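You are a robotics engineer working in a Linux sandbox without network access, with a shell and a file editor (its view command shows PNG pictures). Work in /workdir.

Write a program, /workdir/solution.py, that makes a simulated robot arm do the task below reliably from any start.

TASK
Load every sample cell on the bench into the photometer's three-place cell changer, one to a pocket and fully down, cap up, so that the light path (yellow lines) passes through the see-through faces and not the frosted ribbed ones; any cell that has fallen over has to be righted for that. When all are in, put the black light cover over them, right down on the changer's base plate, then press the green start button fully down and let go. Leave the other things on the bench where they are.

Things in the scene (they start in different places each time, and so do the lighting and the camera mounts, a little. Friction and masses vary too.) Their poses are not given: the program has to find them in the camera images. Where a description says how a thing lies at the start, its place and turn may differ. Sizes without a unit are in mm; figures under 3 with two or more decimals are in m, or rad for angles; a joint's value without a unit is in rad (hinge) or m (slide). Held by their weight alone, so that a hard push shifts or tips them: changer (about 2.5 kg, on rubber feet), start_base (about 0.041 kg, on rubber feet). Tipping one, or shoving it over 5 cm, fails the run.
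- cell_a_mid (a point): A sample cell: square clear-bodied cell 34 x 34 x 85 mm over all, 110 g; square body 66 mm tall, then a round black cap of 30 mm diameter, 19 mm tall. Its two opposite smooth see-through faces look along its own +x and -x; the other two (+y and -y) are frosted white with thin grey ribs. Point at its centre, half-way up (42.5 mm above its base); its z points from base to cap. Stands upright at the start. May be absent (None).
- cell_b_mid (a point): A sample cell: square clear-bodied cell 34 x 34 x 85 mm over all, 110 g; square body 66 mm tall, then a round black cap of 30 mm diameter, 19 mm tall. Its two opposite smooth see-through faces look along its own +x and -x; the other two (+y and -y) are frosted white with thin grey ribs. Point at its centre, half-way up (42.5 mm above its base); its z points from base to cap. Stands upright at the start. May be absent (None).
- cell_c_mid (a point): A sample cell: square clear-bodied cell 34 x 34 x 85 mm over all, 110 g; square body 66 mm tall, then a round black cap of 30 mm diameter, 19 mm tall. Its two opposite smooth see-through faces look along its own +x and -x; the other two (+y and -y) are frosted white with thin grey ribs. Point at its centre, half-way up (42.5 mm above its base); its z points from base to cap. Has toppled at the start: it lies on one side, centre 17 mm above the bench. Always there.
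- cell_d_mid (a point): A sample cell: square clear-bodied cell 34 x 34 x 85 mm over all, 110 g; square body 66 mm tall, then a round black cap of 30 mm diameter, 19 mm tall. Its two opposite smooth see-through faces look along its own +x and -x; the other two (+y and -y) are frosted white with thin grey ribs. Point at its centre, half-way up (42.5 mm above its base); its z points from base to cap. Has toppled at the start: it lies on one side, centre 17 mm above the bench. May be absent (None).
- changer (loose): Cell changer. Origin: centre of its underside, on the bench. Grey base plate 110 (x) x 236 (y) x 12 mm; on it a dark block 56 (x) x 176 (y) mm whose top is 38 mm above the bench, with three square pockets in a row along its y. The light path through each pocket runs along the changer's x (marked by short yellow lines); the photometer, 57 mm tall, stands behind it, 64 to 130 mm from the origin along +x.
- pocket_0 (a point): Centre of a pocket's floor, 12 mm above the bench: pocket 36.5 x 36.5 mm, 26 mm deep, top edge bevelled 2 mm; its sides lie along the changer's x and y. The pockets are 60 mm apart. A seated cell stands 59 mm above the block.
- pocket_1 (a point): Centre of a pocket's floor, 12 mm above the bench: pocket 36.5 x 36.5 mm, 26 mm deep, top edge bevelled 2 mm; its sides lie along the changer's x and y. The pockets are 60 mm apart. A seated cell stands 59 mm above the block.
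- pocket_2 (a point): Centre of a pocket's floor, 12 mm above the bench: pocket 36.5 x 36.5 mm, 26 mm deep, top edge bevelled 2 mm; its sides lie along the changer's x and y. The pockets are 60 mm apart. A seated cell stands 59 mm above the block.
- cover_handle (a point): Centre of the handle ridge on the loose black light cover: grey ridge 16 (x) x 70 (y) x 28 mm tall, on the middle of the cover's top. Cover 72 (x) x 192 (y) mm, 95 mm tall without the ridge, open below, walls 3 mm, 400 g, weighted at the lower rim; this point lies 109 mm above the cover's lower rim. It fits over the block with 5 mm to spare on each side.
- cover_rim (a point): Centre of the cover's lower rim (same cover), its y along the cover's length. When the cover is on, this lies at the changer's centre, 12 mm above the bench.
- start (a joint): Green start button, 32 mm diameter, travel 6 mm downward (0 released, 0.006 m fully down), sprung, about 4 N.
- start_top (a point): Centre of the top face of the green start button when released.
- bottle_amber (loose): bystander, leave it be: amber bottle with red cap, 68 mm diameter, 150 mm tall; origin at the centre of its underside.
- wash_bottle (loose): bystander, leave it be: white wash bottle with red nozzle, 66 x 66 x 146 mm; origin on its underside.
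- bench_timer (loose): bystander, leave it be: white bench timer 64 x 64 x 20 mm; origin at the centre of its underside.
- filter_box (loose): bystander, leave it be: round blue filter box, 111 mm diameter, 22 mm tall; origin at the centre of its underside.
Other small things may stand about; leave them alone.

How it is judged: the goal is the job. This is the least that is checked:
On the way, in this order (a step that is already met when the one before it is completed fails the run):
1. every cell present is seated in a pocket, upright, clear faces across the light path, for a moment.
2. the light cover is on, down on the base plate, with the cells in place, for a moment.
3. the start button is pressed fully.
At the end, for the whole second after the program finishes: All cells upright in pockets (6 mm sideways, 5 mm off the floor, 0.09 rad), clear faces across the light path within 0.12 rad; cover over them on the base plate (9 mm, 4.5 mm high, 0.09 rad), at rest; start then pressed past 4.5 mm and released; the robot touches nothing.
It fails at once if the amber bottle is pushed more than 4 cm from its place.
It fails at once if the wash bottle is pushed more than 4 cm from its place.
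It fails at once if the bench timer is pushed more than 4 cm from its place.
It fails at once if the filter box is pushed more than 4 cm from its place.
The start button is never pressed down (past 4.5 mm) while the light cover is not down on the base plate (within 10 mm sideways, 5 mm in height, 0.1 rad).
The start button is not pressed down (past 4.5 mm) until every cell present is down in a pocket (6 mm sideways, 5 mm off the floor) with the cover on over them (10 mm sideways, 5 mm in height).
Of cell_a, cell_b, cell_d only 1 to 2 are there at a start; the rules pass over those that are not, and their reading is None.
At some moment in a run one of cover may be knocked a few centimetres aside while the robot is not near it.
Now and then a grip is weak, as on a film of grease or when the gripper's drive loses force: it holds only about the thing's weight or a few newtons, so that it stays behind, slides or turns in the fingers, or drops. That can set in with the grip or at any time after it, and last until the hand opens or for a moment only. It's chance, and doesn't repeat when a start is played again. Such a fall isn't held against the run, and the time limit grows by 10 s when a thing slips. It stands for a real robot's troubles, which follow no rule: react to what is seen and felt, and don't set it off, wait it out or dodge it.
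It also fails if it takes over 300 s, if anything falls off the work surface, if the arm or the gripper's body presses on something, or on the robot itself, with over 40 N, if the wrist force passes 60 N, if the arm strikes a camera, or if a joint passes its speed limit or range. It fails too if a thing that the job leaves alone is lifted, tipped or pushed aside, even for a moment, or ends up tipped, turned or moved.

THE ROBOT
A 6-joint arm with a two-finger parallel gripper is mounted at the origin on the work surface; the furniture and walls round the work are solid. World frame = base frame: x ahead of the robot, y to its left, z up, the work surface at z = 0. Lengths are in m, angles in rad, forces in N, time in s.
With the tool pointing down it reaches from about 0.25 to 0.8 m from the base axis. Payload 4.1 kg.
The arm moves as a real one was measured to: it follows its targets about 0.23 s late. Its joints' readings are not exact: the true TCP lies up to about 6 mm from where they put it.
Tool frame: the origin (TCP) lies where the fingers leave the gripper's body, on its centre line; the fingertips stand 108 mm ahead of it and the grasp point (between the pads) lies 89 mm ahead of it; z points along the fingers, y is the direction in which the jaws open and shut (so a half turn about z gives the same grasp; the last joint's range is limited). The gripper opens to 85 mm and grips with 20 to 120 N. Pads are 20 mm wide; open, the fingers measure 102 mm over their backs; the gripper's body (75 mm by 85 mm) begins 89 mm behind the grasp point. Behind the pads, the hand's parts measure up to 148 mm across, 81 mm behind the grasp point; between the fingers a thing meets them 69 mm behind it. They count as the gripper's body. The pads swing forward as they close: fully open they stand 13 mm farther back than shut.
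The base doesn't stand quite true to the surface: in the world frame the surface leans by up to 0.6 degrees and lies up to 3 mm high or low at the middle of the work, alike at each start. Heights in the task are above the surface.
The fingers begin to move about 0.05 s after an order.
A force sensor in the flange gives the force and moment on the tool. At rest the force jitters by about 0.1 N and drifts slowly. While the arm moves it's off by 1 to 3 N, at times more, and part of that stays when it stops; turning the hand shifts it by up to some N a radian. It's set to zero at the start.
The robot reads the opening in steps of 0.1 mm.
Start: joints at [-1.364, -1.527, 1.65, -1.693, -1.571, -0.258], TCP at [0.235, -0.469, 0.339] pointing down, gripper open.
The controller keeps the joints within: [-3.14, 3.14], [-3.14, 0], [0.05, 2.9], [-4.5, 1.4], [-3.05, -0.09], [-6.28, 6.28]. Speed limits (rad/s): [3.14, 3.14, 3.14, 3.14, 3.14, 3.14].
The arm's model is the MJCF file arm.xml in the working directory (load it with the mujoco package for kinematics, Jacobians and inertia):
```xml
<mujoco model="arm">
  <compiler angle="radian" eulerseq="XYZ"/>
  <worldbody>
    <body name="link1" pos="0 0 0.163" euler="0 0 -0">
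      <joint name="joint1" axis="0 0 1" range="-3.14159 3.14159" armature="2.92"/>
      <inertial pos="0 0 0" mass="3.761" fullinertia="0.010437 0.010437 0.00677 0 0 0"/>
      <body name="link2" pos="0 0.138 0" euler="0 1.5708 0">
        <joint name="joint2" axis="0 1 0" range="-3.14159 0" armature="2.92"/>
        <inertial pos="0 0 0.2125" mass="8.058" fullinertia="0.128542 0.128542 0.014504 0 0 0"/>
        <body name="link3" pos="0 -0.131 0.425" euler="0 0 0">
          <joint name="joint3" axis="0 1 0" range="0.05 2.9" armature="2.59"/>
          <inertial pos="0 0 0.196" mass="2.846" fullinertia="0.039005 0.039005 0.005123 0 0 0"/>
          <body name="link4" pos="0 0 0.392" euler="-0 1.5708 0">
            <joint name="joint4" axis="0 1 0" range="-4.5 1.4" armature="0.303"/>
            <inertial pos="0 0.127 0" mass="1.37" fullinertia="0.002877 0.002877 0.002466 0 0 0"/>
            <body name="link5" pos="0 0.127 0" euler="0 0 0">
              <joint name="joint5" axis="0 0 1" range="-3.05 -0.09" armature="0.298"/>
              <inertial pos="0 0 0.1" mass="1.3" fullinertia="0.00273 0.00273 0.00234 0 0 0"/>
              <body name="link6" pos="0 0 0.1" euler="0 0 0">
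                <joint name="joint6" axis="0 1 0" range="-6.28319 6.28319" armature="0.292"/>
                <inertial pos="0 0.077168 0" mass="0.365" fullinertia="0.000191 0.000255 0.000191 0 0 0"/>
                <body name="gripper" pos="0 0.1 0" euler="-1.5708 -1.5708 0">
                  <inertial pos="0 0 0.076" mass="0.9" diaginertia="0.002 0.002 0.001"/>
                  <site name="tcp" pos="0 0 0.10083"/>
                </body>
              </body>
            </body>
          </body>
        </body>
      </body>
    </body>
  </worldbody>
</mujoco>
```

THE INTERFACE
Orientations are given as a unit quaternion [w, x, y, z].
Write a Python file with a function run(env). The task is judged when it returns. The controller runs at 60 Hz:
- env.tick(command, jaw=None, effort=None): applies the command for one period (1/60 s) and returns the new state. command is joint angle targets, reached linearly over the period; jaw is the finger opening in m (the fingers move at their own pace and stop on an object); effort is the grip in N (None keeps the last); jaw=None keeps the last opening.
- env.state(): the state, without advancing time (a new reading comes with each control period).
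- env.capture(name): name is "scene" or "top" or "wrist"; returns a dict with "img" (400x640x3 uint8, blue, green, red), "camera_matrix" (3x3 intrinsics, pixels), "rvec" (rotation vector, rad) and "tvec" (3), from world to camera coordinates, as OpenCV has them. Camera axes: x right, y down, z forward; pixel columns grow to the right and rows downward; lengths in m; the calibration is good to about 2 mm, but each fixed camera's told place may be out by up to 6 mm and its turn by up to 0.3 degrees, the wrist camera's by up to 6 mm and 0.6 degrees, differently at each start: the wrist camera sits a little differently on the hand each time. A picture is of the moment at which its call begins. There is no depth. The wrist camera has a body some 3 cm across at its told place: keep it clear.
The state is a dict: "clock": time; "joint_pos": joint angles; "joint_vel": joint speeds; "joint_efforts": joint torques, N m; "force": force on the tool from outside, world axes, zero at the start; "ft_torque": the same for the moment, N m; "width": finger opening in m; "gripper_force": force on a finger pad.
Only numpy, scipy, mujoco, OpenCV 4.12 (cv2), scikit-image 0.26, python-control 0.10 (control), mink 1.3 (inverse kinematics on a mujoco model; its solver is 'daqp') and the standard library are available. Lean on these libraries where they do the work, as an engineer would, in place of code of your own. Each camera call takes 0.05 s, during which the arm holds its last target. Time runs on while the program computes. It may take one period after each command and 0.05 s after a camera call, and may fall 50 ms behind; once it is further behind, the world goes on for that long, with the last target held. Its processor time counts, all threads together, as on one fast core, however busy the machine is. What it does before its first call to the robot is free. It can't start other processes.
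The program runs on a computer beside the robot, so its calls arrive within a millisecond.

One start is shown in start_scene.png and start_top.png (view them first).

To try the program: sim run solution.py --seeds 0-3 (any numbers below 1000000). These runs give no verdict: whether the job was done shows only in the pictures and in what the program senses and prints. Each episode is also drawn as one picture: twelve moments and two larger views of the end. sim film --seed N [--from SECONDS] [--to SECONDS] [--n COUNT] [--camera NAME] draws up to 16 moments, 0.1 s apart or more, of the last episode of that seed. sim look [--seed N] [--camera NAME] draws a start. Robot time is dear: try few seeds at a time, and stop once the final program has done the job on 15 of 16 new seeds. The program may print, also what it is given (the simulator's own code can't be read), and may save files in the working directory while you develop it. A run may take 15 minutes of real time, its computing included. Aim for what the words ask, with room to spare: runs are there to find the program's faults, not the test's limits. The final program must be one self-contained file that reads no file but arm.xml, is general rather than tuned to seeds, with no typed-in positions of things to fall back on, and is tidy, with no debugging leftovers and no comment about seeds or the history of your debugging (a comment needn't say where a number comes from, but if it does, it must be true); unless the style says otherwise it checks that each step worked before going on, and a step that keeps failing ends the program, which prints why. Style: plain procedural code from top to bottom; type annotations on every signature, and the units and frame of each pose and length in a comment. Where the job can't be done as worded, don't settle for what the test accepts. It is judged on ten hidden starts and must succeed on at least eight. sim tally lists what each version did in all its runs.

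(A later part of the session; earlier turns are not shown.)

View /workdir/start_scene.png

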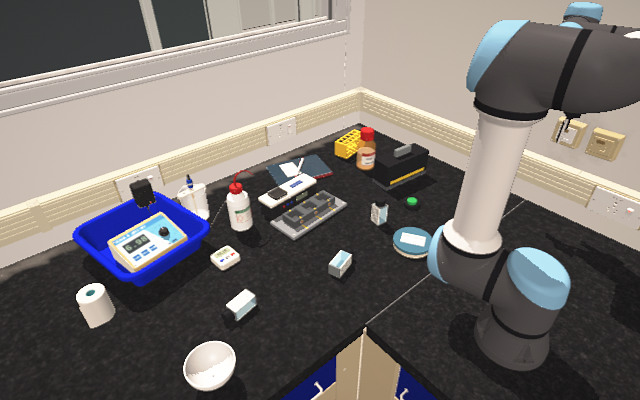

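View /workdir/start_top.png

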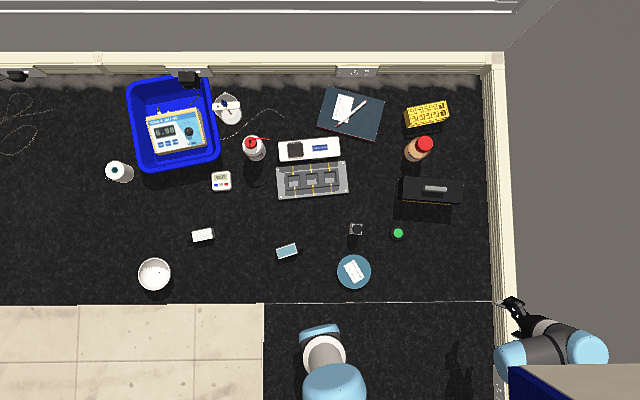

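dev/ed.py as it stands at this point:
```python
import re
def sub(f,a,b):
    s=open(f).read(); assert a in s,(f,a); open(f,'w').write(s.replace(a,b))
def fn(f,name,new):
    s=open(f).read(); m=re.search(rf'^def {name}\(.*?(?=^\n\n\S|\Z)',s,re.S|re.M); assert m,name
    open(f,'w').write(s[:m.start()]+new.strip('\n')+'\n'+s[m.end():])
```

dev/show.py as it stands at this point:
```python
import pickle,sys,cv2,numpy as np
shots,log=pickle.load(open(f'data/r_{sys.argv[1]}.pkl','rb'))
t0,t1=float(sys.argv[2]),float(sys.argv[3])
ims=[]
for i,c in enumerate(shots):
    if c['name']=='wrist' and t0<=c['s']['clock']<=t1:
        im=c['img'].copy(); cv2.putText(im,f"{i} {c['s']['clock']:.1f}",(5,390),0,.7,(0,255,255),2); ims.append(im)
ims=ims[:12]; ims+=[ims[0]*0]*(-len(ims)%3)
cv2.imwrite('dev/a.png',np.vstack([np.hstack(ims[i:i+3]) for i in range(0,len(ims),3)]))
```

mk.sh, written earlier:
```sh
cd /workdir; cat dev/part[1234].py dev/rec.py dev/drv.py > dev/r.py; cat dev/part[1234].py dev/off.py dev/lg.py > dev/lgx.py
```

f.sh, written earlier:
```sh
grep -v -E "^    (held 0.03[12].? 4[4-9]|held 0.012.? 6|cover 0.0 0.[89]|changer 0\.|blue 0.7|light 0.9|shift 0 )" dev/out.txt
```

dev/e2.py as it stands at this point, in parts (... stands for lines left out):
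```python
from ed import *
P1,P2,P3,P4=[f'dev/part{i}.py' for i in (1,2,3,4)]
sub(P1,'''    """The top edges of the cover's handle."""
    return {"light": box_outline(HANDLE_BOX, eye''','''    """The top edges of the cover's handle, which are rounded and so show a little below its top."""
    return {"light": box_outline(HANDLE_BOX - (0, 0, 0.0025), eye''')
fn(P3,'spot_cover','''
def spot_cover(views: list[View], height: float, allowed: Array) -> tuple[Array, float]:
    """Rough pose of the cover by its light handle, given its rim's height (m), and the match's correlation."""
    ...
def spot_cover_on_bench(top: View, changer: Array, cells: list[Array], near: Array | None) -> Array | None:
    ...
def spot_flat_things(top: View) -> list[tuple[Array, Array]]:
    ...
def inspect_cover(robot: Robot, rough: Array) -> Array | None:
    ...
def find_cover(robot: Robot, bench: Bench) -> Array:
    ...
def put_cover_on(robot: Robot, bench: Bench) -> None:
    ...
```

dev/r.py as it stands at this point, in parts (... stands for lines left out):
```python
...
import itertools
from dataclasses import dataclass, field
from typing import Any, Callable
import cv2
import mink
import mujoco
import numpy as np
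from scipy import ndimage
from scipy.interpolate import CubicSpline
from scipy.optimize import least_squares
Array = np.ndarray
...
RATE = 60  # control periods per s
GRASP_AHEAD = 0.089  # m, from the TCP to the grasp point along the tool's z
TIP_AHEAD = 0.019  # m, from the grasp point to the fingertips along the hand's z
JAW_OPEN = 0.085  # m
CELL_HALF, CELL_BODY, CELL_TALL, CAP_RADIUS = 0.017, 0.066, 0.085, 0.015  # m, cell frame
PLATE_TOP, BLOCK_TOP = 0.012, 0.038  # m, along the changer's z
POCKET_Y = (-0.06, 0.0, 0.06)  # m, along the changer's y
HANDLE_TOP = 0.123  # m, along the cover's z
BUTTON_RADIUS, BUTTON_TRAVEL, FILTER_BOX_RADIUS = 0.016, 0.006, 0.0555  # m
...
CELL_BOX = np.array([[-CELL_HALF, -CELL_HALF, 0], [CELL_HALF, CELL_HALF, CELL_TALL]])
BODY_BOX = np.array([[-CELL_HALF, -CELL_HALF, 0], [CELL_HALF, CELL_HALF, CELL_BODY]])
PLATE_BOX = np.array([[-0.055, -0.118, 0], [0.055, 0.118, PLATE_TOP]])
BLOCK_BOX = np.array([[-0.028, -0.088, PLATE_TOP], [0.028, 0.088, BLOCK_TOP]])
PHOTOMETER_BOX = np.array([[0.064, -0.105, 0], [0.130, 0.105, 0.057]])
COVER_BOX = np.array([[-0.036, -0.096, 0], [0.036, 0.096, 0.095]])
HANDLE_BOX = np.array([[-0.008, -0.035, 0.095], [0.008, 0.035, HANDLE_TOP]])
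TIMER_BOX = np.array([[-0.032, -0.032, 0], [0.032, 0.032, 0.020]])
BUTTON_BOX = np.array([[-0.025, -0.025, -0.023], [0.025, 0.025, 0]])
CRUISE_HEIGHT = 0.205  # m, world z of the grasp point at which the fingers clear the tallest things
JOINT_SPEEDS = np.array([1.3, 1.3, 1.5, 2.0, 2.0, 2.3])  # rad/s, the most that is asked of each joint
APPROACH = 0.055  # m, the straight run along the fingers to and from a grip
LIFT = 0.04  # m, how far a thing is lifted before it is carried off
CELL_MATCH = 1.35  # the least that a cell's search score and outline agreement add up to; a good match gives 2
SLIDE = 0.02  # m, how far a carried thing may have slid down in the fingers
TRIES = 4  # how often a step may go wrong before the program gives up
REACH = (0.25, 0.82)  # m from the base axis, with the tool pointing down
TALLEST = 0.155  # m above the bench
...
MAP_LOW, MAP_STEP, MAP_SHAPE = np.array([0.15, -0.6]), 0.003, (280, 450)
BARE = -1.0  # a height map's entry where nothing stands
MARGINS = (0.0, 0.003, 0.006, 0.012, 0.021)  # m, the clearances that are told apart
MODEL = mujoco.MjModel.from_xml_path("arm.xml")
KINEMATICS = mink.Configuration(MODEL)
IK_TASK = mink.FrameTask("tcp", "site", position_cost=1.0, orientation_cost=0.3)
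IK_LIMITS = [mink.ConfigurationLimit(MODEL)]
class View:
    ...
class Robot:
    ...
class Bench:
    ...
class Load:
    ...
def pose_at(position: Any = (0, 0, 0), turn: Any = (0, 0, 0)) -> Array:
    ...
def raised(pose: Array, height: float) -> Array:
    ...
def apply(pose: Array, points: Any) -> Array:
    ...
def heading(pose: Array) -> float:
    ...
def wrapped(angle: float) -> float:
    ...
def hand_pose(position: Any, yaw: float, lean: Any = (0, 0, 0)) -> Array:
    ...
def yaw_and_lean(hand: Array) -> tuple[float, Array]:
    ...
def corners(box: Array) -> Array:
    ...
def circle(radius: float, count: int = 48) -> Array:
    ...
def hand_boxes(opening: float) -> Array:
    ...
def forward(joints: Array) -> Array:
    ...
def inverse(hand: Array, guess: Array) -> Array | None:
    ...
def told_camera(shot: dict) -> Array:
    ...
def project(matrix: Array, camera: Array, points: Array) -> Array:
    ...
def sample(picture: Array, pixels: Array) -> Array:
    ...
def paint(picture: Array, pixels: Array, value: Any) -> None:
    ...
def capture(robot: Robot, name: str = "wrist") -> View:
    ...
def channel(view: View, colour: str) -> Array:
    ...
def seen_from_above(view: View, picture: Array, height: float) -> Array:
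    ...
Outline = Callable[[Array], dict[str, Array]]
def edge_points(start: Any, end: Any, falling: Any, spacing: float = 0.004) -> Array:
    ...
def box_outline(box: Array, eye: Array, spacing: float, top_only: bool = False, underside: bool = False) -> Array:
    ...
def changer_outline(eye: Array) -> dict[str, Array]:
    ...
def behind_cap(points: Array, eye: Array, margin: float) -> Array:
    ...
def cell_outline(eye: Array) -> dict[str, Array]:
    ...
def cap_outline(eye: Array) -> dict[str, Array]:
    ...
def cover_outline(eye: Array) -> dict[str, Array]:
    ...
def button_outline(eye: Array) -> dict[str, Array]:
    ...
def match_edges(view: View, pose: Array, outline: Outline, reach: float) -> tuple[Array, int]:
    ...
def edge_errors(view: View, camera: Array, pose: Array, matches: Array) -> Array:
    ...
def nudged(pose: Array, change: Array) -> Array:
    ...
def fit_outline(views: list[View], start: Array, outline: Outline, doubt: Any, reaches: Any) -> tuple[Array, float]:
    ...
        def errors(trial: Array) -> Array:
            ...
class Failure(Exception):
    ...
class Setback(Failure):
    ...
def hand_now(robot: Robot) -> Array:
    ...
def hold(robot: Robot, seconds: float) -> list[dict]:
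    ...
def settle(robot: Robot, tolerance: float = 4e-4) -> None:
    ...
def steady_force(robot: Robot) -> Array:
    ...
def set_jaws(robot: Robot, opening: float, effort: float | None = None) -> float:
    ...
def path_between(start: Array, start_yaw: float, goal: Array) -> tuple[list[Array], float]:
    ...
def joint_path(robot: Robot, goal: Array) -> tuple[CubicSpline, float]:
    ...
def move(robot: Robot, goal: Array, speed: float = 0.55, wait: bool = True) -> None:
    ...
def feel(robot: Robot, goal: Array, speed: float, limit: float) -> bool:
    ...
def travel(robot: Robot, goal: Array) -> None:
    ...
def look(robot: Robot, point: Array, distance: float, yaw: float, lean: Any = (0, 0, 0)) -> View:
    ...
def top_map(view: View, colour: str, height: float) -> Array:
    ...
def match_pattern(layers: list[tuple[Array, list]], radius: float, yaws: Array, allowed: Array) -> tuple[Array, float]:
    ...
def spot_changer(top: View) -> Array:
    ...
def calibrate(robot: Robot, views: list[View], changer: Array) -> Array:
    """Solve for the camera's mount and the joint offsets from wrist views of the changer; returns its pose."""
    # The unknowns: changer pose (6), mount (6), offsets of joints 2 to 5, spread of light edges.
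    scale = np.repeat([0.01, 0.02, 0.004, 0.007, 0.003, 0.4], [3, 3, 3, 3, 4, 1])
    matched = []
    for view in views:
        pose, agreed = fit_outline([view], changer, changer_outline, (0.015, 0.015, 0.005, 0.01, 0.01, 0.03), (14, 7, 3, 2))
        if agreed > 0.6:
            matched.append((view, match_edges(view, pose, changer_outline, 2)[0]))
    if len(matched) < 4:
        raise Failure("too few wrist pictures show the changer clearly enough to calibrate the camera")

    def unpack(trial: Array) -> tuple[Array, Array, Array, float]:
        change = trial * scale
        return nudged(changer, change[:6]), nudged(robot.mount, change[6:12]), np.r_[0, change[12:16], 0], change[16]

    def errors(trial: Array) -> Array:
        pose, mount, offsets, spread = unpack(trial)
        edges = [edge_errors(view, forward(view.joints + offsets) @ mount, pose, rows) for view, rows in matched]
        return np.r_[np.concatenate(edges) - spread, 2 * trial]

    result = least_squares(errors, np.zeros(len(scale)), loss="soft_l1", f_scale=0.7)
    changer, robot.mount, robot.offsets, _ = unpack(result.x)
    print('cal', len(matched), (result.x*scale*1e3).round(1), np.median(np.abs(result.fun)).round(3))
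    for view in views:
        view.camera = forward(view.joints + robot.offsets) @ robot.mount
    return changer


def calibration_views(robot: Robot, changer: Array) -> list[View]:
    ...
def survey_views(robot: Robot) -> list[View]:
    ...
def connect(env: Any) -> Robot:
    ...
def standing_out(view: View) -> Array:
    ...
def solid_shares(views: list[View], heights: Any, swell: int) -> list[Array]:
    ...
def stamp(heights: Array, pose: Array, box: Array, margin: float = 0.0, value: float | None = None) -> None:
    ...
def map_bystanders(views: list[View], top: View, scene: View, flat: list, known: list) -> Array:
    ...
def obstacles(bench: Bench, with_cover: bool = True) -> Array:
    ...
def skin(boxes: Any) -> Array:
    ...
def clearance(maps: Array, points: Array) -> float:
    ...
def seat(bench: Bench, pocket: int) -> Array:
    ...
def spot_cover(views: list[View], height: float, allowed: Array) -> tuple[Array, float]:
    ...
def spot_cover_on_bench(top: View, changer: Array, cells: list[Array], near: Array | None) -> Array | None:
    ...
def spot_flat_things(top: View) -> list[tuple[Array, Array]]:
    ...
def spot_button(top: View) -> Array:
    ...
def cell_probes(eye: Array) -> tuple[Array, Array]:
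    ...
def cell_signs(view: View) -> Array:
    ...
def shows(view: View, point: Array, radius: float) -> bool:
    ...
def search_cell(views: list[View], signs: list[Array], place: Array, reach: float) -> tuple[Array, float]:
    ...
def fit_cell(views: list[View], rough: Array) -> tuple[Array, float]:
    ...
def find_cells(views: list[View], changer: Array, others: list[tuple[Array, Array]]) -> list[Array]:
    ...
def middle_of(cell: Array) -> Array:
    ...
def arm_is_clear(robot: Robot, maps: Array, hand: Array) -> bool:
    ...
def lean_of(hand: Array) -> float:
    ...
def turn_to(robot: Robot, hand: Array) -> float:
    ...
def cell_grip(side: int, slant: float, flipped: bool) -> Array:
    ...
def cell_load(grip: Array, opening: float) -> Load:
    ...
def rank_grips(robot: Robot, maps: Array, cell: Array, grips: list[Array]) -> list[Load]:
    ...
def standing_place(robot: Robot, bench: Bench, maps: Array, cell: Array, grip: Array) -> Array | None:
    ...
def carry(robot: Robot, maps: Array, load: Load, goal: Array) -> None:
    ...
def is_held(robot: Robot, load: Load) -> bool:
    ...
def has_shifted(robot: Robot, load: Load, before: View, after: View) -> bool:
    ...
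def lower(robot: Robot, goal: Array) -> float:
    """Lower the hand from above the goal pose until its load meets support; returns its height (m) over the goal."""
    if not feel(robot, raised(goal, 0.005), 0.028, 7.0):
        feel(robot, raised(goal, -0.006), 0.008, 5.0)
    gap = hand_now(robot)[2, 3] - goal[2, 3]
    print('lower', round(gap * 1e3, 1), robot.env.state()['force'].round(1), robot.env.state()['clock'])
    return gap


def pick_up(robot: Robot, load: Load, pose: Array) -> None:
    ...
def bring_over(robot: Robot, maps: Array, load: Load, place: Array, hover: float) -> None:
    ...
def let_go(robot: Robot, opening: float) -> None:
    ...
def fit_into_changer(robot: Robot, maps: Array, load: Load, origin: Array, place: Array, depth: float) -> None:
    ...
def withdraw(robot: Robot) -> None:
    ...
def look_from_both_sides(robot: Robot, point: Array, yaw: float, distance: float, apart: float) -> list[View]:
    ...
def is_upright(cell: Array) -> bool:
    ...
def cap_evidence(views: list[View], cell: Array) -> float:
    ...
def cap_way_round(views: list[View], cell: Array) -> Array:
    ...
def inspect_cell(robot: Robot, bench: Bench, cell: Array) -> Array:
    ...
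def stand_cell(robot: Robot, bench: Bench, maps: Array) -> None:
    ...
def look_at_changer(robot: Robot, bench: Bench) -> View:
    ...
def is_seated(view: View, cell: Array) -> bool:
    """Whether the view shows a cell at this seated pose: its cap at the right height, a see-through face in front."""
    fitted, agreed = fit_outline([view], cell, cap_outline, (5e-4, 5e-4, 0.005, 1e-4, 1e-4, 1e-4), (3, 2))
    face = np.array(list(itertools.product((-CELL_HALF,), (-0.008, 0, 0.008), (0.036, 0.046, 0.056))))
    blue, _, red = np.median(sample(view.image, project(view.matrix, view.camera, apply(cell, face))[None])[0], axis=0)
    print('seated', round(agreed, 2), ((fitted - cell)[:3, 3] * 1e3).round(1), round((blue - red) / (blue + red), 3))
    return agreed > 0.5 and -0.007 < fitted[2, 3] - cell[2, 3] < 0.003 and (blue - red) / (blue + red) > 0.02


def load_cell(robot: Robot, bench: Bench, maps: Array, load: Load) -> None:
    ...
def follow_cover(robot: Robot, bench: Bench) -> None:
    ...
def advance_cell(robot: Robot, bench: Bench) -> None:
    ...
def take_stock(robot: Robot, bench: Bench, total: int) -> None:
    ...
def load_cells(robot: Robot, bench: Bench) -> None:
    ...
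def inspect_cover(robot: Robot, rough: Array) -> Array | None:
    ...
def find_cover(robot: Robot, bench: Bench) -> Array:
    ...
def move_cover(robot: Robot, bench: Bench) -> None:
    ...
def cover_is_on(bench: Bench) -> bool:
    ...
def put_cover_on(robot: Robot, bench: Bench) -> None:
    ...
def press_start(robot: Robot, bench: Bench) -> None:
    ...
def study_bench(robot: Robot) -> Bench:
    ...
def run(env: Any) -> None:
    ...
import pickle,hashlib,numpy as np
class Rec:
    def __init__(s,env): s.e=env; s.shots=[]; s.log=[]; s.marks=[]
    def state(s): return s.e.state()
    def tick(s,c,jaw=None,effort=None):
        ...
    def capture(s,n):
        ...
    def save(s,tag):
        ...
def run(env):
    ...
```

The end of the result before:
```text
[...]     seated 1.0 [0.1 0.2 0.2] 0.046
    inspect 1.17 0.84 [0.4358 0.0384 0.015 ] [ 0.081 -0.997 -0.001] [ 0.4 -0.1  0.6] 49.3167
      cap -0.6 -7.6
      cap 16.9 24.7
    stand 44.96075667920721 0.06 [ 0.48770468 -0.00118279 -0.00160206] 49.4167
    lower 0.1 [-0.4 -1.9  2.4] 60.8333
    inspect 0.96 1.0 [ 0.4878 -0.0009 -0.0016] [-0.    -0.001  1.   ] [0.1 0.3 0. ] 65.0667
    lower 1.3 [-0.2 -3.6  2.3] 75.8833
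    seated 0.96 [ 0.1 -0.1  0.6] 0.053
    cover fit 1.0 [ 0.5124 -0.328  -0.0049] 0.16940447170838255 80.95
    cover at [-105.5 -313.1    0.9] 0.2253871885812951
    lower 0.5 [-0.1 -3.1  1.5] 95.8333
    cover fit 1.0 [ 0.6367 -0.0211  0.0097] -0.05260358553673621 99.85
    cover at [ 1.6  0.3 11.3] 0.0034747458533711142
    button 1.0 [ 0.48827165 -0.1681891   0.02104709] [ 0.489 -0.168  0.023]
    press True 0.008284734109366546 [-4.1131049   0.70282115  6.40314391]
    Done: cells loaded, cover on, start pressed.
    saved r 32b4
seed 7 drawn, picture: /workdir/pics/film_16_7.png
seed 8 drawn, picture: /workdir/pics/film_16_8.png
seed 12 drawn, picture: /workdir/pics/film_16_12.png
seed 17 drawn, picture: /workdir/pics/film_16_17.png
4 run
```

```bash
cd /workdir; cat > dev/e4.py <<'E'
from ed import *
P1,P2,P3,P4=[f'dev/part{i}.py' for i in (1,2,3,4)]
sub(P2,'''    scale = np.repeat([0.01, 0.02, 0.004, 0.007, 0.003, 0.4], [3, 3, 3, 3, 4, 1])''','''    # The changer is too narrow to show its lean about y, which is therefore held near level.
    scale = np.repeat([0.01, 0.01, 0.0007, 0.02, 0.004, 0.007, 0.003, 0.4], [3, 1, 1, 1, 3, 3, 4, 1])''')
sub(P4,"(blue + red) > 0.02","(blue + red) > 0.01"); sub(P4,"0.028, 7.0","0.024, 7.0")
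E
PYTHONPATH=dev python dev/e4.py; sh dev/mk.sh
cat > dev/inj.py <<'E'

# injected drops: PLAN entries (kind, distance to goal in m), used in order
_carry=carry; ARM={}
def carry(robot,maps,load,goal):
    kind='cover' if load.width<.02 else 'stand' if lean_of(load.grip)>.1 else 'front' if goal[2,3]<.085 else 'pocket'
    if PLAN and PLAN[0][0]==kind: ARM.update(goal=goal[:2,3].copy(),d=PLAN.pop(0)[1],n=0)
    _carry(robot,maps,load,goal)
_tick=Rec.tick
def tick(s,c,jaw=None,effort=None):
    if ARM:
        if ARM['n']==0 and np.linalg.norm(forward(s.e.state()['joint_pos'])[:2,3]-ARM['goal'])<ARM['d']: ARM['n']=1; print('INJECT',s.e.state()['clock']); jaw=s.e.state()['width']+.008
        elif ARM['n']:
            ARM['n']+=1
            if ARM['n']>22: jaw=0.0; ARM.clear()
    return _tick(s,c,jaw,effort)
Rec.tick=tick
E
cat > dev/ri.sh <<'E'
cd /workdir; (cat dev/r.py; echo "PLAN=$2"; cat dev/inj.py) > dev/i_$1.py; sim run dev/i_$1.py --seeds $1 > dev/out_$1.txt
E
sh dev/ri.sh 18 "[('stand',.035),('cover',.25),('cover',.003)]" & sh dev/ri.sh 17 "[('pocket',.002),('front',.03),('cover',.07)]" & sh dev/ri.sh 13 "[('pocket',.085),('pocket',.04)]"; wait; cat dev/out_1[378].txt > dev/out.txt; sh dev/f.sh
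```

```text
seed 13: ran (185.46 s, 7.69 s of it while the program computed)
  peaks (forces smoothed over 0.04 s; joint_speed as a share of its limit): {'wrist_N': 28.86, 'joint_speed': 0.72}
  printed:
    cal 11 [ -2.5  -4.7  -1.5   7.7  -0.    0.3   1.8  -1.5   2.4   5.5  -5.8  -5.4  -0.8  -0.6   1.3   1.4 -83.5] 0.176
    cand [ 0.45  -0.006] 0.61 4 0.84 0.95 [0. 0. 1.] [-0. -0.]
    cand [0.534 0.375] 0.56 4 1.13 0.91 [ 0.55 -0.84  0.  ] [-0.  1.]
    inspect 0.83 0.99 [ 0.4481 -0.0051 -0.0013] [-0.    -0.001  1.   ] [ 0.2 -0.3 -0.4] 31.725
    INJECT 38.3917
    Setback with a cell: it fell out of the fingers on the way.
    seated 0.27 [-0.1 -0.1  0.4] 0.014
    seated 0.07 [-0.1 -0.  -1.3] 0.016
    seated 0.19 [-0.   0.1  0.8] 0.018
    cand [0.534 0.375] 0.58 4 1.14 0.92 [ 0.55 -0.84  0.  ] [-0.  1.]
    cand [ 0.615 -0.189] 0.62 2 0.94 0.82 [-0.6  -0.78 -0.21] [-0.2  1. ]
    inspect 1.13 1.0 [0.5468 0.354  0.0169] [-0.55   0.835 -0.001] [-0.9 -0.4 -0.7] 56.7417
      cap 20.8 11.3
      cap -1.7 1.2
    stand 45.03681687292012 0.06 [ 0.55162168  0.2766068  -0.00149172] 56.85
    lower 2.2 [ 1.5 -2.6  2. ] 67.7667
    inspect 1.02 0.99 [ 0.552   0.2763 -0.0001] [-0. -0.  1.] [ 0.4 -0.3  1.4] 72.4833
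    INJECT 80.5833
    held 0.0261 50 [ 0.9  1.1 -0.9] 81.45
    lower 29.2 [ 0.2 -0.  -1.2] 86.4333
    Setback with a cell: it would not go down into its place.
    seated 0.23 [-0.1 -0.1  0.4] 0.016
    seated 0.12 [-0.1 -0.  -1.1] 0.017
    seated 0.19 [-0.   0.1  0.8] 0.017
    cand [0.552 0.279] 0.58 3 1.08 0.96 [-0. -0.  1.] [0. 0.]
    cand [ 0.615 -0.192] 0.61 2 0.94 0.81 [-0.6  -0.78 -0.2 ] [-0.2  1. ]
    inspect 1.01 0.99 [ 0.5513  0.2772 -0.0001] [-0. -0.  1.] [-0.   0.  -0.4] 103.925
    lower 0.8 [1.7 1.  1.1] 116.475
    seated 1.0 [-0.1 -0.1 -1.3] 0.126
    inspect 0.87 0.8 [ 0.6401 -0.1566  0.0285] [-0.601 -0.761 -0.245] [-0.7 -0.1 -1.1] 122.5167
      cap -3.2 9.6
      cap 3.3 -80.8
    cover 0.0 0.77 [ 0.471 -0.378]
    stand 46.74210738094644 0.06 [ 0.50036198 -0.05580096 -0.00149172] 122.5667
    lower 2.5 [5.1 1.2 2.4] 134.85
    inspect 1.02 1.0 [ 0.5006 -0.0557 -0.0011] [-0.001 -0.002  1.   ] [0.2 0.  0.4] 139.6583
    shift -1 0.948765
    lower 1.8 [ 5.4 -2.3  1. ] 150.875
    seated 1.0 [-0.1  0.1 -1.6] 0.125
    cover fit 1.0 [ 0.4672 -0.3837 -0.0045] -0.6849698853477658 156.4917
    cover at [-118.3 -359.1   -0.4] -0.58544908127856
    lower 0.9 [1.2 1.4 0.2] 171.7583
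    cover fit 1.0 [ 0.6201 -0.0381  0.0104] -0.09898164067130828 175.975
    cover at [-0.5  0.2 11.9] 0.0005219065909606907
    button 1.0 [ 0.44107683 -0.12543259  0.01963258] [ 0.441 -0.126  0.023]
    press True 0.006282010150498292 [-2.4832596  -0.35377082  7.89697195]
    Done: cells loaded, cover on, start pressed.
    saved r 3ee0
seed 13 drawn, picture: /workdir/pics/film_17_13.png
1 run
seed 17: ran (245.9 s, 6.87 s of it while the program computed)
  peaks (forces smoothed over 0.04 s; joint_speed as a share of its limit): {'wrist_N': 13.56, 'joint_speed': 0.72}
  printed:
    cal 9 [  6.5  -5.5  -5.6   8.9  -0.3  -1.   -0.9   2.2   3.1   5.2  -4.3 -10.6   8.3  -0.6   0.4   1.3 -72.4] 0.231
    cand [0.438 0.006] 0.59 4 1.18 0.91 [-0.09  1.    0.  ] [0. 1.]
    cand [0.699 0.153] 0.56 4 0.95 0.98 [ 0. -0.  1.] [0. 0.]
    inspect 1.05 1.0 [ 0.6999  0.1551 -0.0052] [ 0.001 -0.     1.   ] [ 0.1 -0.3 -0.9] 31.5667
    INJECT 39.9667
    Setback with a cell: it fell out of the fingers on the way.
    seated 1.0 [ 0.   0.1 -2.3] 0.05
    seated 0.23 [-0.1 -0.  -1.8] -0.042
    seated 0.23 [-0.   0.1  0.7] -0.043
    inspect 1.14 0.84 [0.4356 0.039  0.013 ] [ 0.078 -0.997 -0.001] [ 0.2 -0.   1.2] 47.3167
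      cap -0.7 -8.1
      cap 16.2 25.0
    stand 44.96294050460213 0.06 [ 0.48725323 -0.00072759 -0.00565294] 47.3667
    lower 1.8 [ 0.3 -0.9  1.9] 58.9833
    inspect 0.95 1.0 [ 0.4878  0.0007 -0.0049] [ 0.001 -0.001  1.   ] [0.5 1.4 0.8] 63.45
    held 0.031 52 [-0.  -3.5 -0.6] 69.0667
    shift -3 0.9441377
    lower 6.5 [ 0.9 -3.6  2. ] 71.15
    Setback with a cell: the grip was weak or it slid in the fingers.
    inspect 0.95 1.0 [ 0.4882  0.0008 -0.0048] [ 0.001 -0.001  1.   ] [0.4 0.1 0. ] 75.4333
    INJECT 81.6667
    Setback with a cell: it fell out of the fingers on the way.
    seated 0.96 [ 0.   0.1 -1.6] 0.05
    seated 0.23 [-0.1 -0.  -1.4] -0.04
    seated 0.27 [-0.   0.1  1.1] -0.041
    cand [0.519 0.108] 0.6 4 1.11 0.83 [-0. -1.  0.] [-0.  1.]
    inspect 1.04 1.0 [0.5188 0.1419 0.0126] [-0.009 -1.    -0.001] [ 0.4  0.5 -1.2] 101.6917
      cap -1.2 0.1
      cap 17.3 22.7
    stand 44.9645716274616 0.06 [ 0.51751198  0.07641404 -0.00565294] 101.7417
    lower 2.4 [ 0.7 -1.5  1.1] 113.0417
    inspect 0.93 1.0 [ 0.5182  0.0775 -0.0046] [ 0.001 -0.001  1.   ] [0.7 1.1 1.1] 117.6917
    held 0.0332 18 [ 0.  -3.1 -0.4] 125.6083
    lower -5.8 [-0.9 -3.6  1.9] 130.0083
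    seated 0.96 [-0.  -0.1 -0.4] 0.053
    cover fit 1.0 [ 0.5126 -0.3282 -0.0086] 0.1689840542319806 134.975
    cover at [-104.6 -313.4   -0.2] 0.2249330134330634
    INJECT 142.875
    Setback with the cover: it fell out of the fingers on the way.
    cover fit 0.00641025641025641 [ 0.5084 -0.3288 -0.0084] 0.15382207293073358 147.9917
    cover 0.0 0.66 [ 0.639 -0.048]
    cover 0.012 0.69 [ 0.639 -0.048]
    cover 0.024 0.65 [ 0.636 -0.051]
    cover 0.036000000000000004 0.57 [ 0.633 -0.057]
    cover 0.048 0.57 [ 0.72  -0.459]
    cover 0.06 0.6 [ 0.234 -0.486]
    cover 0.07200000000000001 0.59 [ 0.246 -0.477]
    cover 0.084 0.54 [ 0.261 -0.465]
    cover 0.096 0.54 [0.462 0.165]
    cover 0.108 0.55 [0.465 0.162]
    cover fit 1.0 [ 0.6389 -0.0477  0.0162] -0.05483122651242578 154.15
    cover at [  5.8 -26.1  22.1] 0.001126047422409173
    lower 35.5 [ 1.4 -0.3  0.3] 165.7333
    lower 0.7 [0.2 0.3 1.7] 173.3333
    Setback with the cover: it would not go down into its place.
    cover fit 1.0 [ 0.6389 -0.0476  0.0162] -0.054581355151351346 177.5
    cover at [  5.8 -26.   22.1] 0.0013758750663423046
    lower 35.7 [ 1.4 -0.4 -0.4] 189.1
    lower 0.7 [0.2 0.3 1.5] 196.6833
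    Setback with the cover: it would not go down into its place.
    cover fit 1.0 [ 0.6389 -0.0474  0.0162] -0.05390958656356612 200.85
    cover at [  5.8 -25.8  22.1] 0.0020475624077434915
    lower 35.5 [ 1.7 -0.6  0.2] 212.4667
    lower 0.7 [-0.2  0.6  1.9] 220.0667
    Setback with the cover: it would not go down into its place.
    cover fit 1.0 [ 0.6389 -0.0473  0.0162] -0.05422471882606995 224.2667
    cover at [  5.8 -25.7  22.1] 0.0017324131616322281
    lower 35.7 [ 0.3 -3.9 -0.5] 236.0
    lower 0.7 [-1.6 -3.1  1.7] 243.5833
    Setback with the cover: it would not go down into its place.
    Stopped: the cover would not go on.
    saved r 32b4
seed 17 drawn, picture: /workdir/pics/film_18_17.png
1 run
seed 18: ran (131.86 s, 4.83 s of it while the program computed)
  peaks (forces smoothed over 0.04 s; joint_speed as a share of its limit): {'wrist_N': 18.69, 'joint_speed': 0.72}
  printed:
    cal 11 [-0.1 -8.8 -1.2  8.8  0.  -4.4  4.6 -0.2  3.3  0.8 -0.4 -9.2 -1.5 -0.3  1.7  1.5  5.2] 0.176
    cand [0.561 0.237] 0.56 4 1.11 0.95 [ 0.76 -0.65  0.  ] [-0.  1.]
    cand [0.675 0.231] 0.57 4 1.06 0.93 [-0. -0.  1.] [ 0. -0.]
    inspect 1.05 0.99 [ 0.6765  0.2304 -0.    ] [-0.001  0.     1.   ] [-0.2 -0.2 -1.3] 30.75
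    lower 0.2 [1.3 0.7 1.2] 43.35
    seated 1.0 [-0.1  0.  -2.4] 0.09
    inspect 1.09 1.0 [0.5306 0.2628 0.0171] [ 0.767 -0.641 -0.   ] [-0.1 -0.8 -0.2] 50.3917
      cap -3.0 -0.9
      cap 33.9 19.8
    stand 44.98536623772492 0.06 [ 0.56595854  0.16883721 -0.00124316] 50.4917
    INJECT 57.8917
    lower 26.5 [-0.7 -2.6  7.9] 59.7917
    inspect 1.0 0.99 [ 0.57    0.1755 -0.0002] [-0.001  0.     1.   ] [4.1 6.6 1. ] 64.7333
    lower 0.6 [1.8 0.7 0.8] 76.8167
    seated 1.0 [-0.1  0.  -2.9] 0.093
    cover fit 1.0 [ 0.6291 -0.3668 -0.0036] -0.2818204122540205 82.4
    cover at [  86.6 -307.1    0.4] -0.11064997889536411
    INJECT 89.7833
    Setback with the cover: it fell out of the fingers on the way.
    cover fit 0.024793388429752067 [ 0.6325 -0.3679 -0.0037] -0.29307245968778667 95.85
    cover 0.012 0.88 [ 0.606 -0.267]
    cover 0.024 0.86 [ 0.606 -0.264]
    cover 0.036000000000000004 0.77 [ 0.606 -0.261]
    cover 0.048 0.65 [ 0.606 -0.258]
    cover 0.06 0.6 [ 0.273 -0.498]
    cover 0.07200000000000001 0.58 [ 0.753 -0.441]
    cover 0.084 0.59 [ 0.75  -0.435]
    cover 0.096 0.58 [ 0.744 -0.444]
    cover 0.108 0.66 [ 0.735 -0.396]
    cover fit 0.9487179487179487 [ 0.6045 -0.2669  0.0168] -0.2147325849328171 102.2083
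    cover at [  45.3 -212.6   20. ] -0.043563854173789385
    Setback with the cover: the fingers met something on the way in.
    cover fit 0.9487179487179487 [ 0.6045 -0.2668  0.0168] -0.21648906196715714 109.975
    cover at [  45.3 -212.6   19.9] -0.04532025754291371
    Setback with the cover: the fingers met something on the way in.
    cover fit 0.9615384615384616 [ 0.6045 -0.2669  0.0167] -0.2169267134871548 117.8583
    cover at [  45.3 -212.6   19.8] -0.04575791746921672
    Setback with the cover: the fingers met something on the way in.
    cover fit 0.9487179487179487 [ 0.6045 -0.2669  0.0167] -0.216726717896062 125.7417
    cover at [  45.3 -212.6   19.8] -0.04555793511529163
    Setback with the cover: the fingers met something on the way in.
    Stopped: the cover would not go on.
    saved r d5f8
seed 18 drawn, picture: /workdir/pics/film_19_18.png
1 run
```

```bash
cd /workdir; python dev/show.py d5f8 94 104; cp dev/a.png dev/b.png; python dev/show.py 32b4 147 162; sim film --seed 18 --from 89.5 --to 107 --n 8; sim film --seed 17 --from 142.5 --to 166 --n 12
```

View /workdir/dev/b.png

View /workdir/dev/a.png

```text
picture: /workdir/pics/part_0_18.png
picture: /workdir/pics/part_1_17.png
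```

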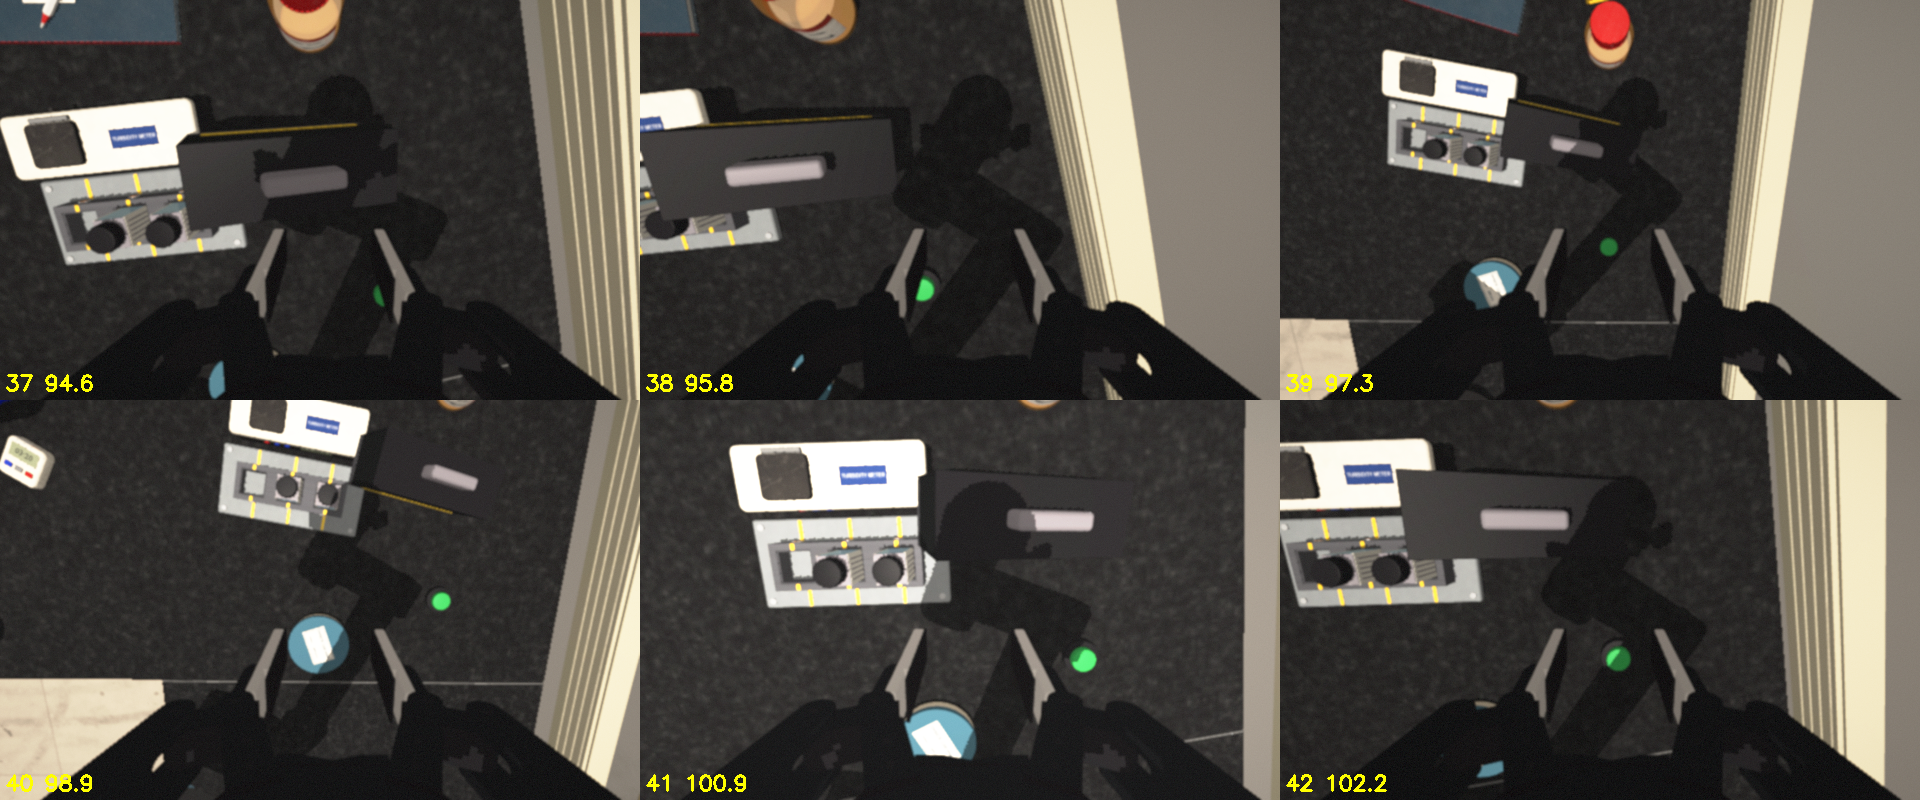

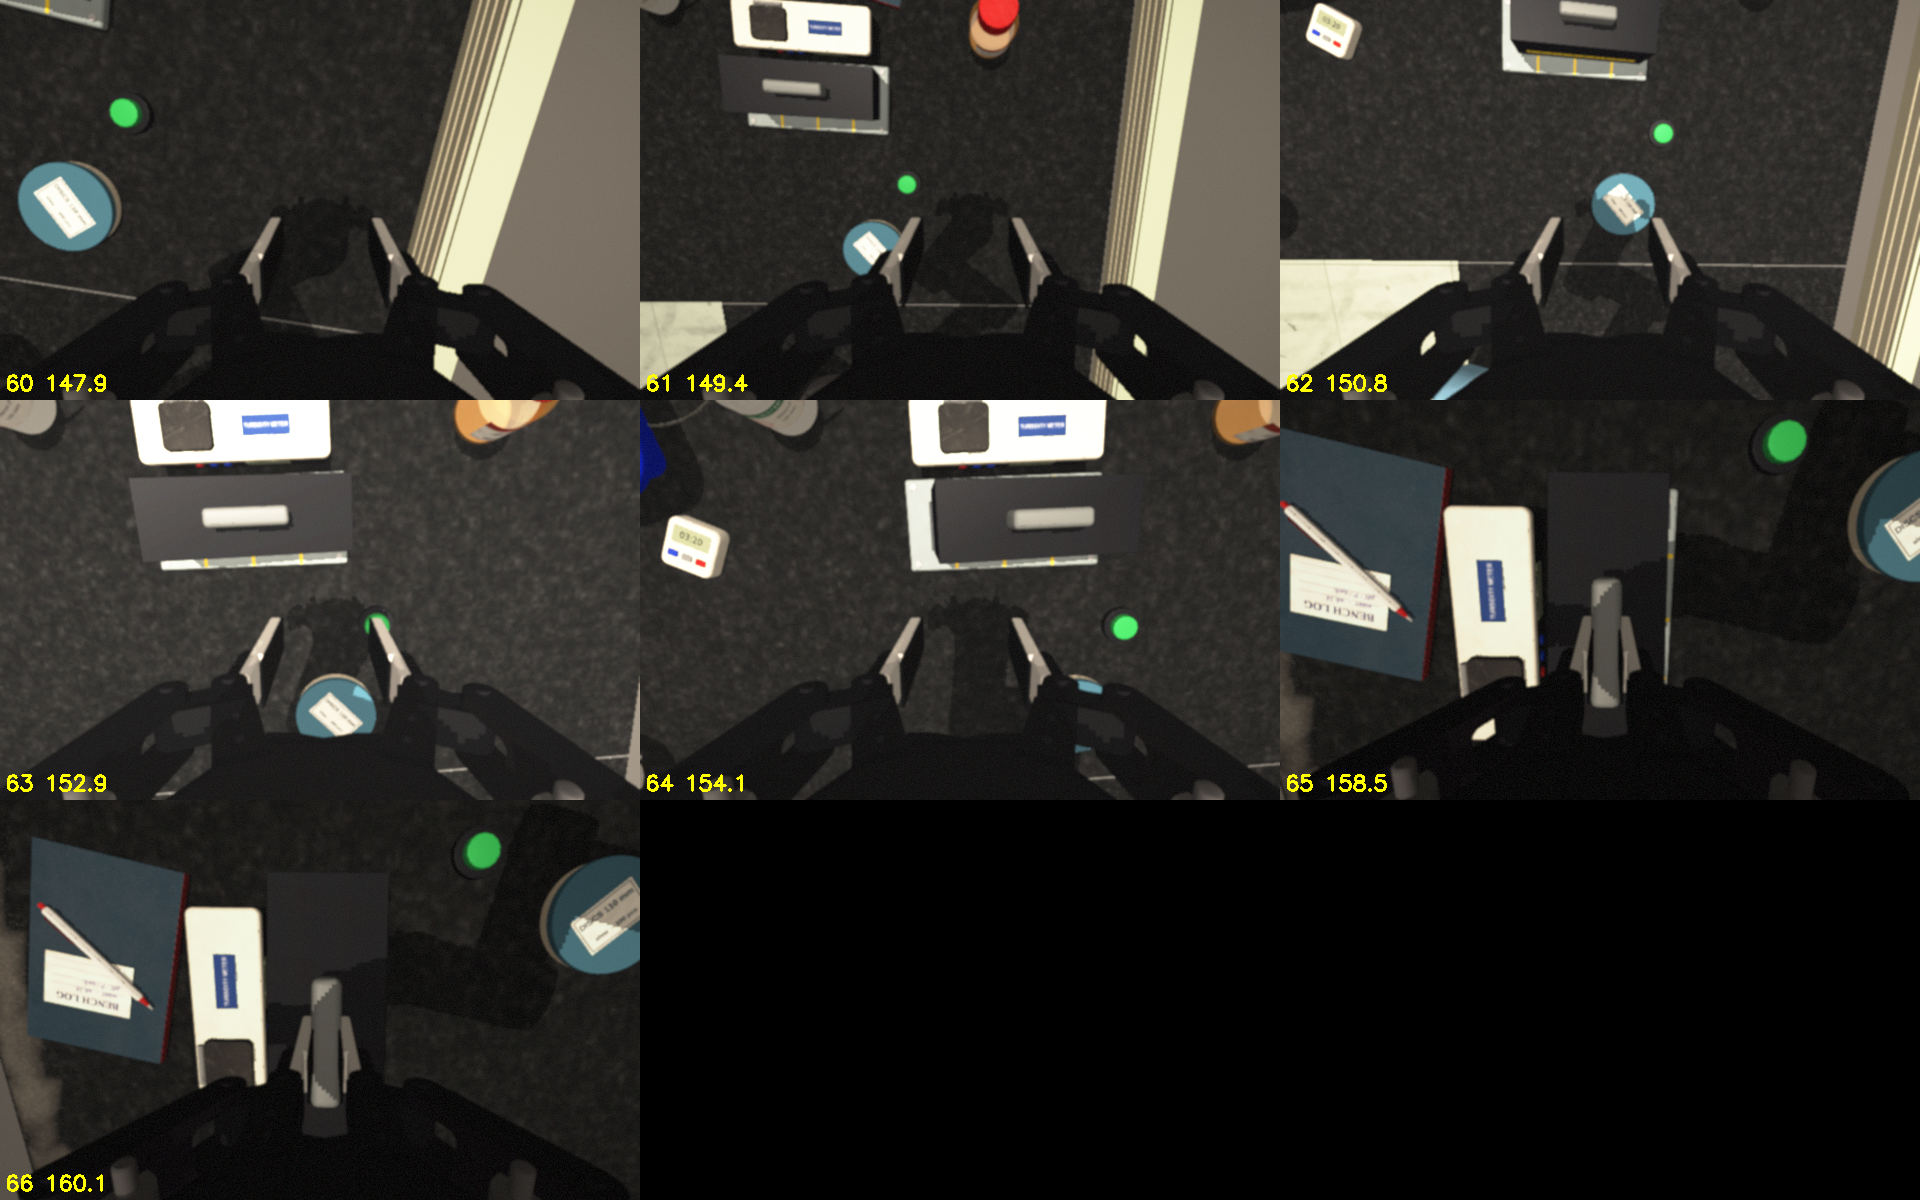

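```bash
cd /workdir; cat > dev/t.py <<'E'
import io,contextlib
co=changer_outline
def co2(eye):
    d=co(eye); d['light']=d['light'][d['light'][:,2]<.02]; return d
for f in sorted(glob.glob('data/r_*.pkl')):
    out=[]
    for changer_outline in (co,co2):
        robot,V,shots,log=load(f)
        with contextlib.redirect_stdout(io.StringIO()): ch=calibrate(robot,V[3:15],spot_changer(V[1]))
        out.append(np.r_[ch[:3,3],robot.mount[:3,3],robot.offsets[1:5]]*1e3)
    print(f[-8:],out[0].round(1),'\n        ',out[1].round(1))
    for v in V[15:]:
        v.camera=forward(v.joints+robot.offsets)@robot.mount
    for k in range(15,len(V)-1):
        a,b=V[k],V[k+1]
        if shots[k]['name']==shots[k+1]['name']=='wrist' and abs(np.linalg.norm(a.camera[:3,3]-b.camera[:3,3])-.14)<.01 and abs(a.camera[2,3]-b.camera[2,3])<.002:
            p=(a.camera[:3,3]+b.camera[:3,3])/2-(0,0,.28+.123); p=pose_at(p,(0,0,yaw_and_lean(forward(a.joints))[0]))
            c0,a0=fit_outline([a,b],p,cover_outline,(0.008, 0.008, 0.01, 0.004, 0.004, 0.1), (12, 6, 3, 2))
            c1,a1=fit_outline([a,b],c0,cover_outline,(0.03, 0.03, 0.01, 0.2, 0.2, 0.1), (3, 2))
            if a0>.5: print('    cover',round(a0,2),round(a1,2),c0[:3,3].round(3),'pitch',c1[2,1].round(3),'roll',c1[2,0].round(3))
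robot,V,shots,log=load('data/r_32b4.pkl')
for k in (60,61,64,3):
  v=V[k]
  for z in (0,):
    row=v.image[120].mean(axis=1); 
    es=[u for u in range(330,638) if abs(row[u+1]-row[u-1])>28 and abs(row[u+1]-row[u-1])>=max(abs(row[u+2]-row[u]),abs(row[u]-row[u-2]))]
    r=[v.camera[:3,:3]@np.linalg.inv(v.matrix)@(u,120,1) for u in es]; print(k,v.camera[:3,3].round(3),[(u,round(float(-d[1]/d[2]),3)) for u,d in zip(es,r)])
E
cat dev/part[1234].py dev/off.py dev/t.py > dev/x.py; python dev/x.py
```

```text
0d6d.pkl [ 640.3   51.5   -4.2   73.7    0.6 -167.7    6.1   -0.9    0.3    1.1] 
         [ 641.3   51.7   -1.3   73.1    0.5 -167.5   -0.1   -0.5    0.6    1.7]
    cover 1.0 1.0 [ 0.555 -0.292 -0.003] pitch 0.01 roll 0.008
    cover 0.6 0.61 [ 0.648 -0.055 -0.006] pitch -0.028 roll 0.005
    cover 1.0 1.0 [0.641 0.052 0.011] pitch 0.014 roll -0.018
    cover 0.54 0.56 [ 0.636 -0.054 -0.002] pitch -0.009 roll -0.001
    cover 1.0 1.0 [0.641 0.051 0.011] pitch 0.014 roll 0.009
0f58.pkl [ 560.6  -45.2   -2.2   68.    -0.7 -167.1    0.5   -0.2    1.2    1.5] 
         [ 560.5  -45.2   -1.9   67.9   -0.7 -166.8   -0.2    0.3    1.3    1.4]
    cover 1.0 1.0 [ 0.582 -0.326 -0.004] pitch 0.004 roll -0.007
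    cover 1.0 1.0 [ 0.56  -0.046  0.01 ] pitch 0.002 roll -0.005
32b4.pkl [ 634.6  -21.1   -5.7   67.6    0.9 -166.8    8.3   -0.6    0.4    1.3] 
         [ 635.5  -21.3   -1.6   66.7    0.7 -166.5   -0.1   -0.3    1.2    1.5]
    cover 1.0 1.0 [ 0.512 -0.328 -0.004] pitch -0.006 roll 0.001
    cover 1.0 1.0 [ 0.638 -0.047  0.021] pitch 0.024 roll -0.017
    cover 1.0 1.0 [ 0.638 -0.047  0.021] pitch 0.013 roll -0.01
    cover 1.0 1.0 [ 0.638 -0.047  0.021] pitch 0.014 roll -0.013
    cover 1.0 1.0 [ 0.638 -0.047  0.021] pitch 0.009 roll -0.01
36c4.pkl [ 542.6  -51.1   -2.    71.3    1.9 -169.7   -0.6    0.1    1.3    2.4] 
         [ 542.7  -51.1   -2.2   71.4    2.  -169.7   -0.5    0.4    0.9    2.4]
    cover 1.0 1.0 [ 0.486 -0.277 -0.004] pitch 0.014 roll 0.012
    cover 1.0 1.0 [ 0.543 -0.052  0.01 ] pitch 0.001 roll -0.011
3ee0.pkl [ 620.6  -38.2   -1.5   70.4   -2.8 -167.5   -0.8   -0.6    1.3    1.4] 
         [ 620.5  -38.1   -1.8   70.8   -2.8 -167.6   -0.4   -0.3    1.     1.6]
    cover 1.0 1.0 [ 0.467 -0.384 -0.005] pitch -0.0 roll 0.005
    cover 1.0 1.0 [ 0.62  -0.039  0.01 ] pitch -0.031 roll -0.013
5560.pkl [ 640.3  -17.    -1.6   65.6   -1.9 -172.9   -0.2   -0.2    0.9    1.4] 
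         [ 640.4  -16.9   -1.9   65.8   -2.  -172.9   -0.2    0.2    0.3    1.6]
    cover 0.99 0.98 [ 0.562 -0.252 -0.004] pitch -0.003 roll 0.002
    cover 0.99 1.0 [ 0.64  -0.017  0.01 ] pitch -0.001 roll -0.001
a454.pkl [ 654.8   31.7   -2.1   74.2   -1.  -172.6    1.6   -1.3    1.2    0.6] 
         [ 655.    31.7   -1.7   74.3   -0.9 -172.6    0.4   -0.8    0.9    0.7]
    cover 1.0 1.0 [ 0.628 -0.203 -0.004] pitch -0.011 roll -0.002
    cover 0.65 0.64 [ 0.661  0.137 -0.004] pitch 0.016 roll -0.004
    cover 0.64 0.64 [ 0.661  0.137 -0.004] pitch 0.015 roll -0.005
    cover 0.64 0.64 [ 0.661  0.137 -0.004] pitch 0.013 roll -0.004
    cover 0.64 0.64 [ 0.661  0.137 -0.004] pitch 0.013 roll -0.003
d1ac.pkl [ 628.1   39.6   -1.8   69.5    1.3 -169.3    0.7   -0.2    1.3    2.6] 
         [ 628.3   39.4   -1.6   69.7    1.4 -169.3    0.     0.     0.9    2.2]
    cover 1.0 1.0 [ 0.598 -0.274 -0.004] pitch 0.001 roll -0.001
    cover 1.0 1.0 [0.628 0.039 0.01 ] pitch 0.002 roll 0.0
d5f8.pkl [ 596.   -49.5   -1.2   73.1   -1.5 -166.5   -1.5   -0.3    1.7    1.5] 
         [ 596.1  -49.6   -2.    73.4   -1.5 -166.7   -0.3   -0.2    0.9    1.3]
    cover 1.0 1.0 [ 0.629 -0.367 -0.004] pitch -0.001 roll -0.018
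    cover 0.95 0.96 [ 0.605 -0.267  0.016] pitch 0.065 roll 0.007
    cover 0.94 0.95 [ 0.605 -0.267  0.016] pitch 0.056 roll 0.002
    cover 0.95 0.96 [ 0.605 -0.267  0.016] pitch 0.059 roll 0.0
    cover 0.95 0.96 [ 0.605 -0.267  0.016] pitch 0.056 roll -0.001
    cover 0.95 0.96 [ 0.605 -0.267  0.016] pitch 0.053 roll -0.001
    cover 0.94 0.96 [ 0.605 -0.267  0.016] pitch 0.053 roll -0.001
60 [ 0.524 -0.393  0.402] [(441, -0.349), (447, -0.366), (450, -0.375), (454, -0.387), (457, -0.396), (462, -0.411), (465, -0.42), (471, -0.438), (474, -0.447), (477, -0.456), (485, -0.48), (487, -0.486), (535, -0.629)]
61 [ 0.602 -0.27   0.581] [(480, -0.469), (487, -0.49), (490, -0.499), (493, -0.508), (495, -0.514), (499, -0.526), (501, -0.532), (505, -0.544), (510, -0.559), (514, -0.572), (516, -0.578), (543, -0.659)]
64 [0.645 0.024 0.423] [(374, -0.145), (453, -0.381)]
3 [ 0.628 -0.016  0.45 ] [(334, 0.007), (345, 0.008), (362, 0.011), (454, 0.027), (468, 0.029), (473, 0.03), (492, 0.033), (613, 0.053), (617, 0.054)]
```

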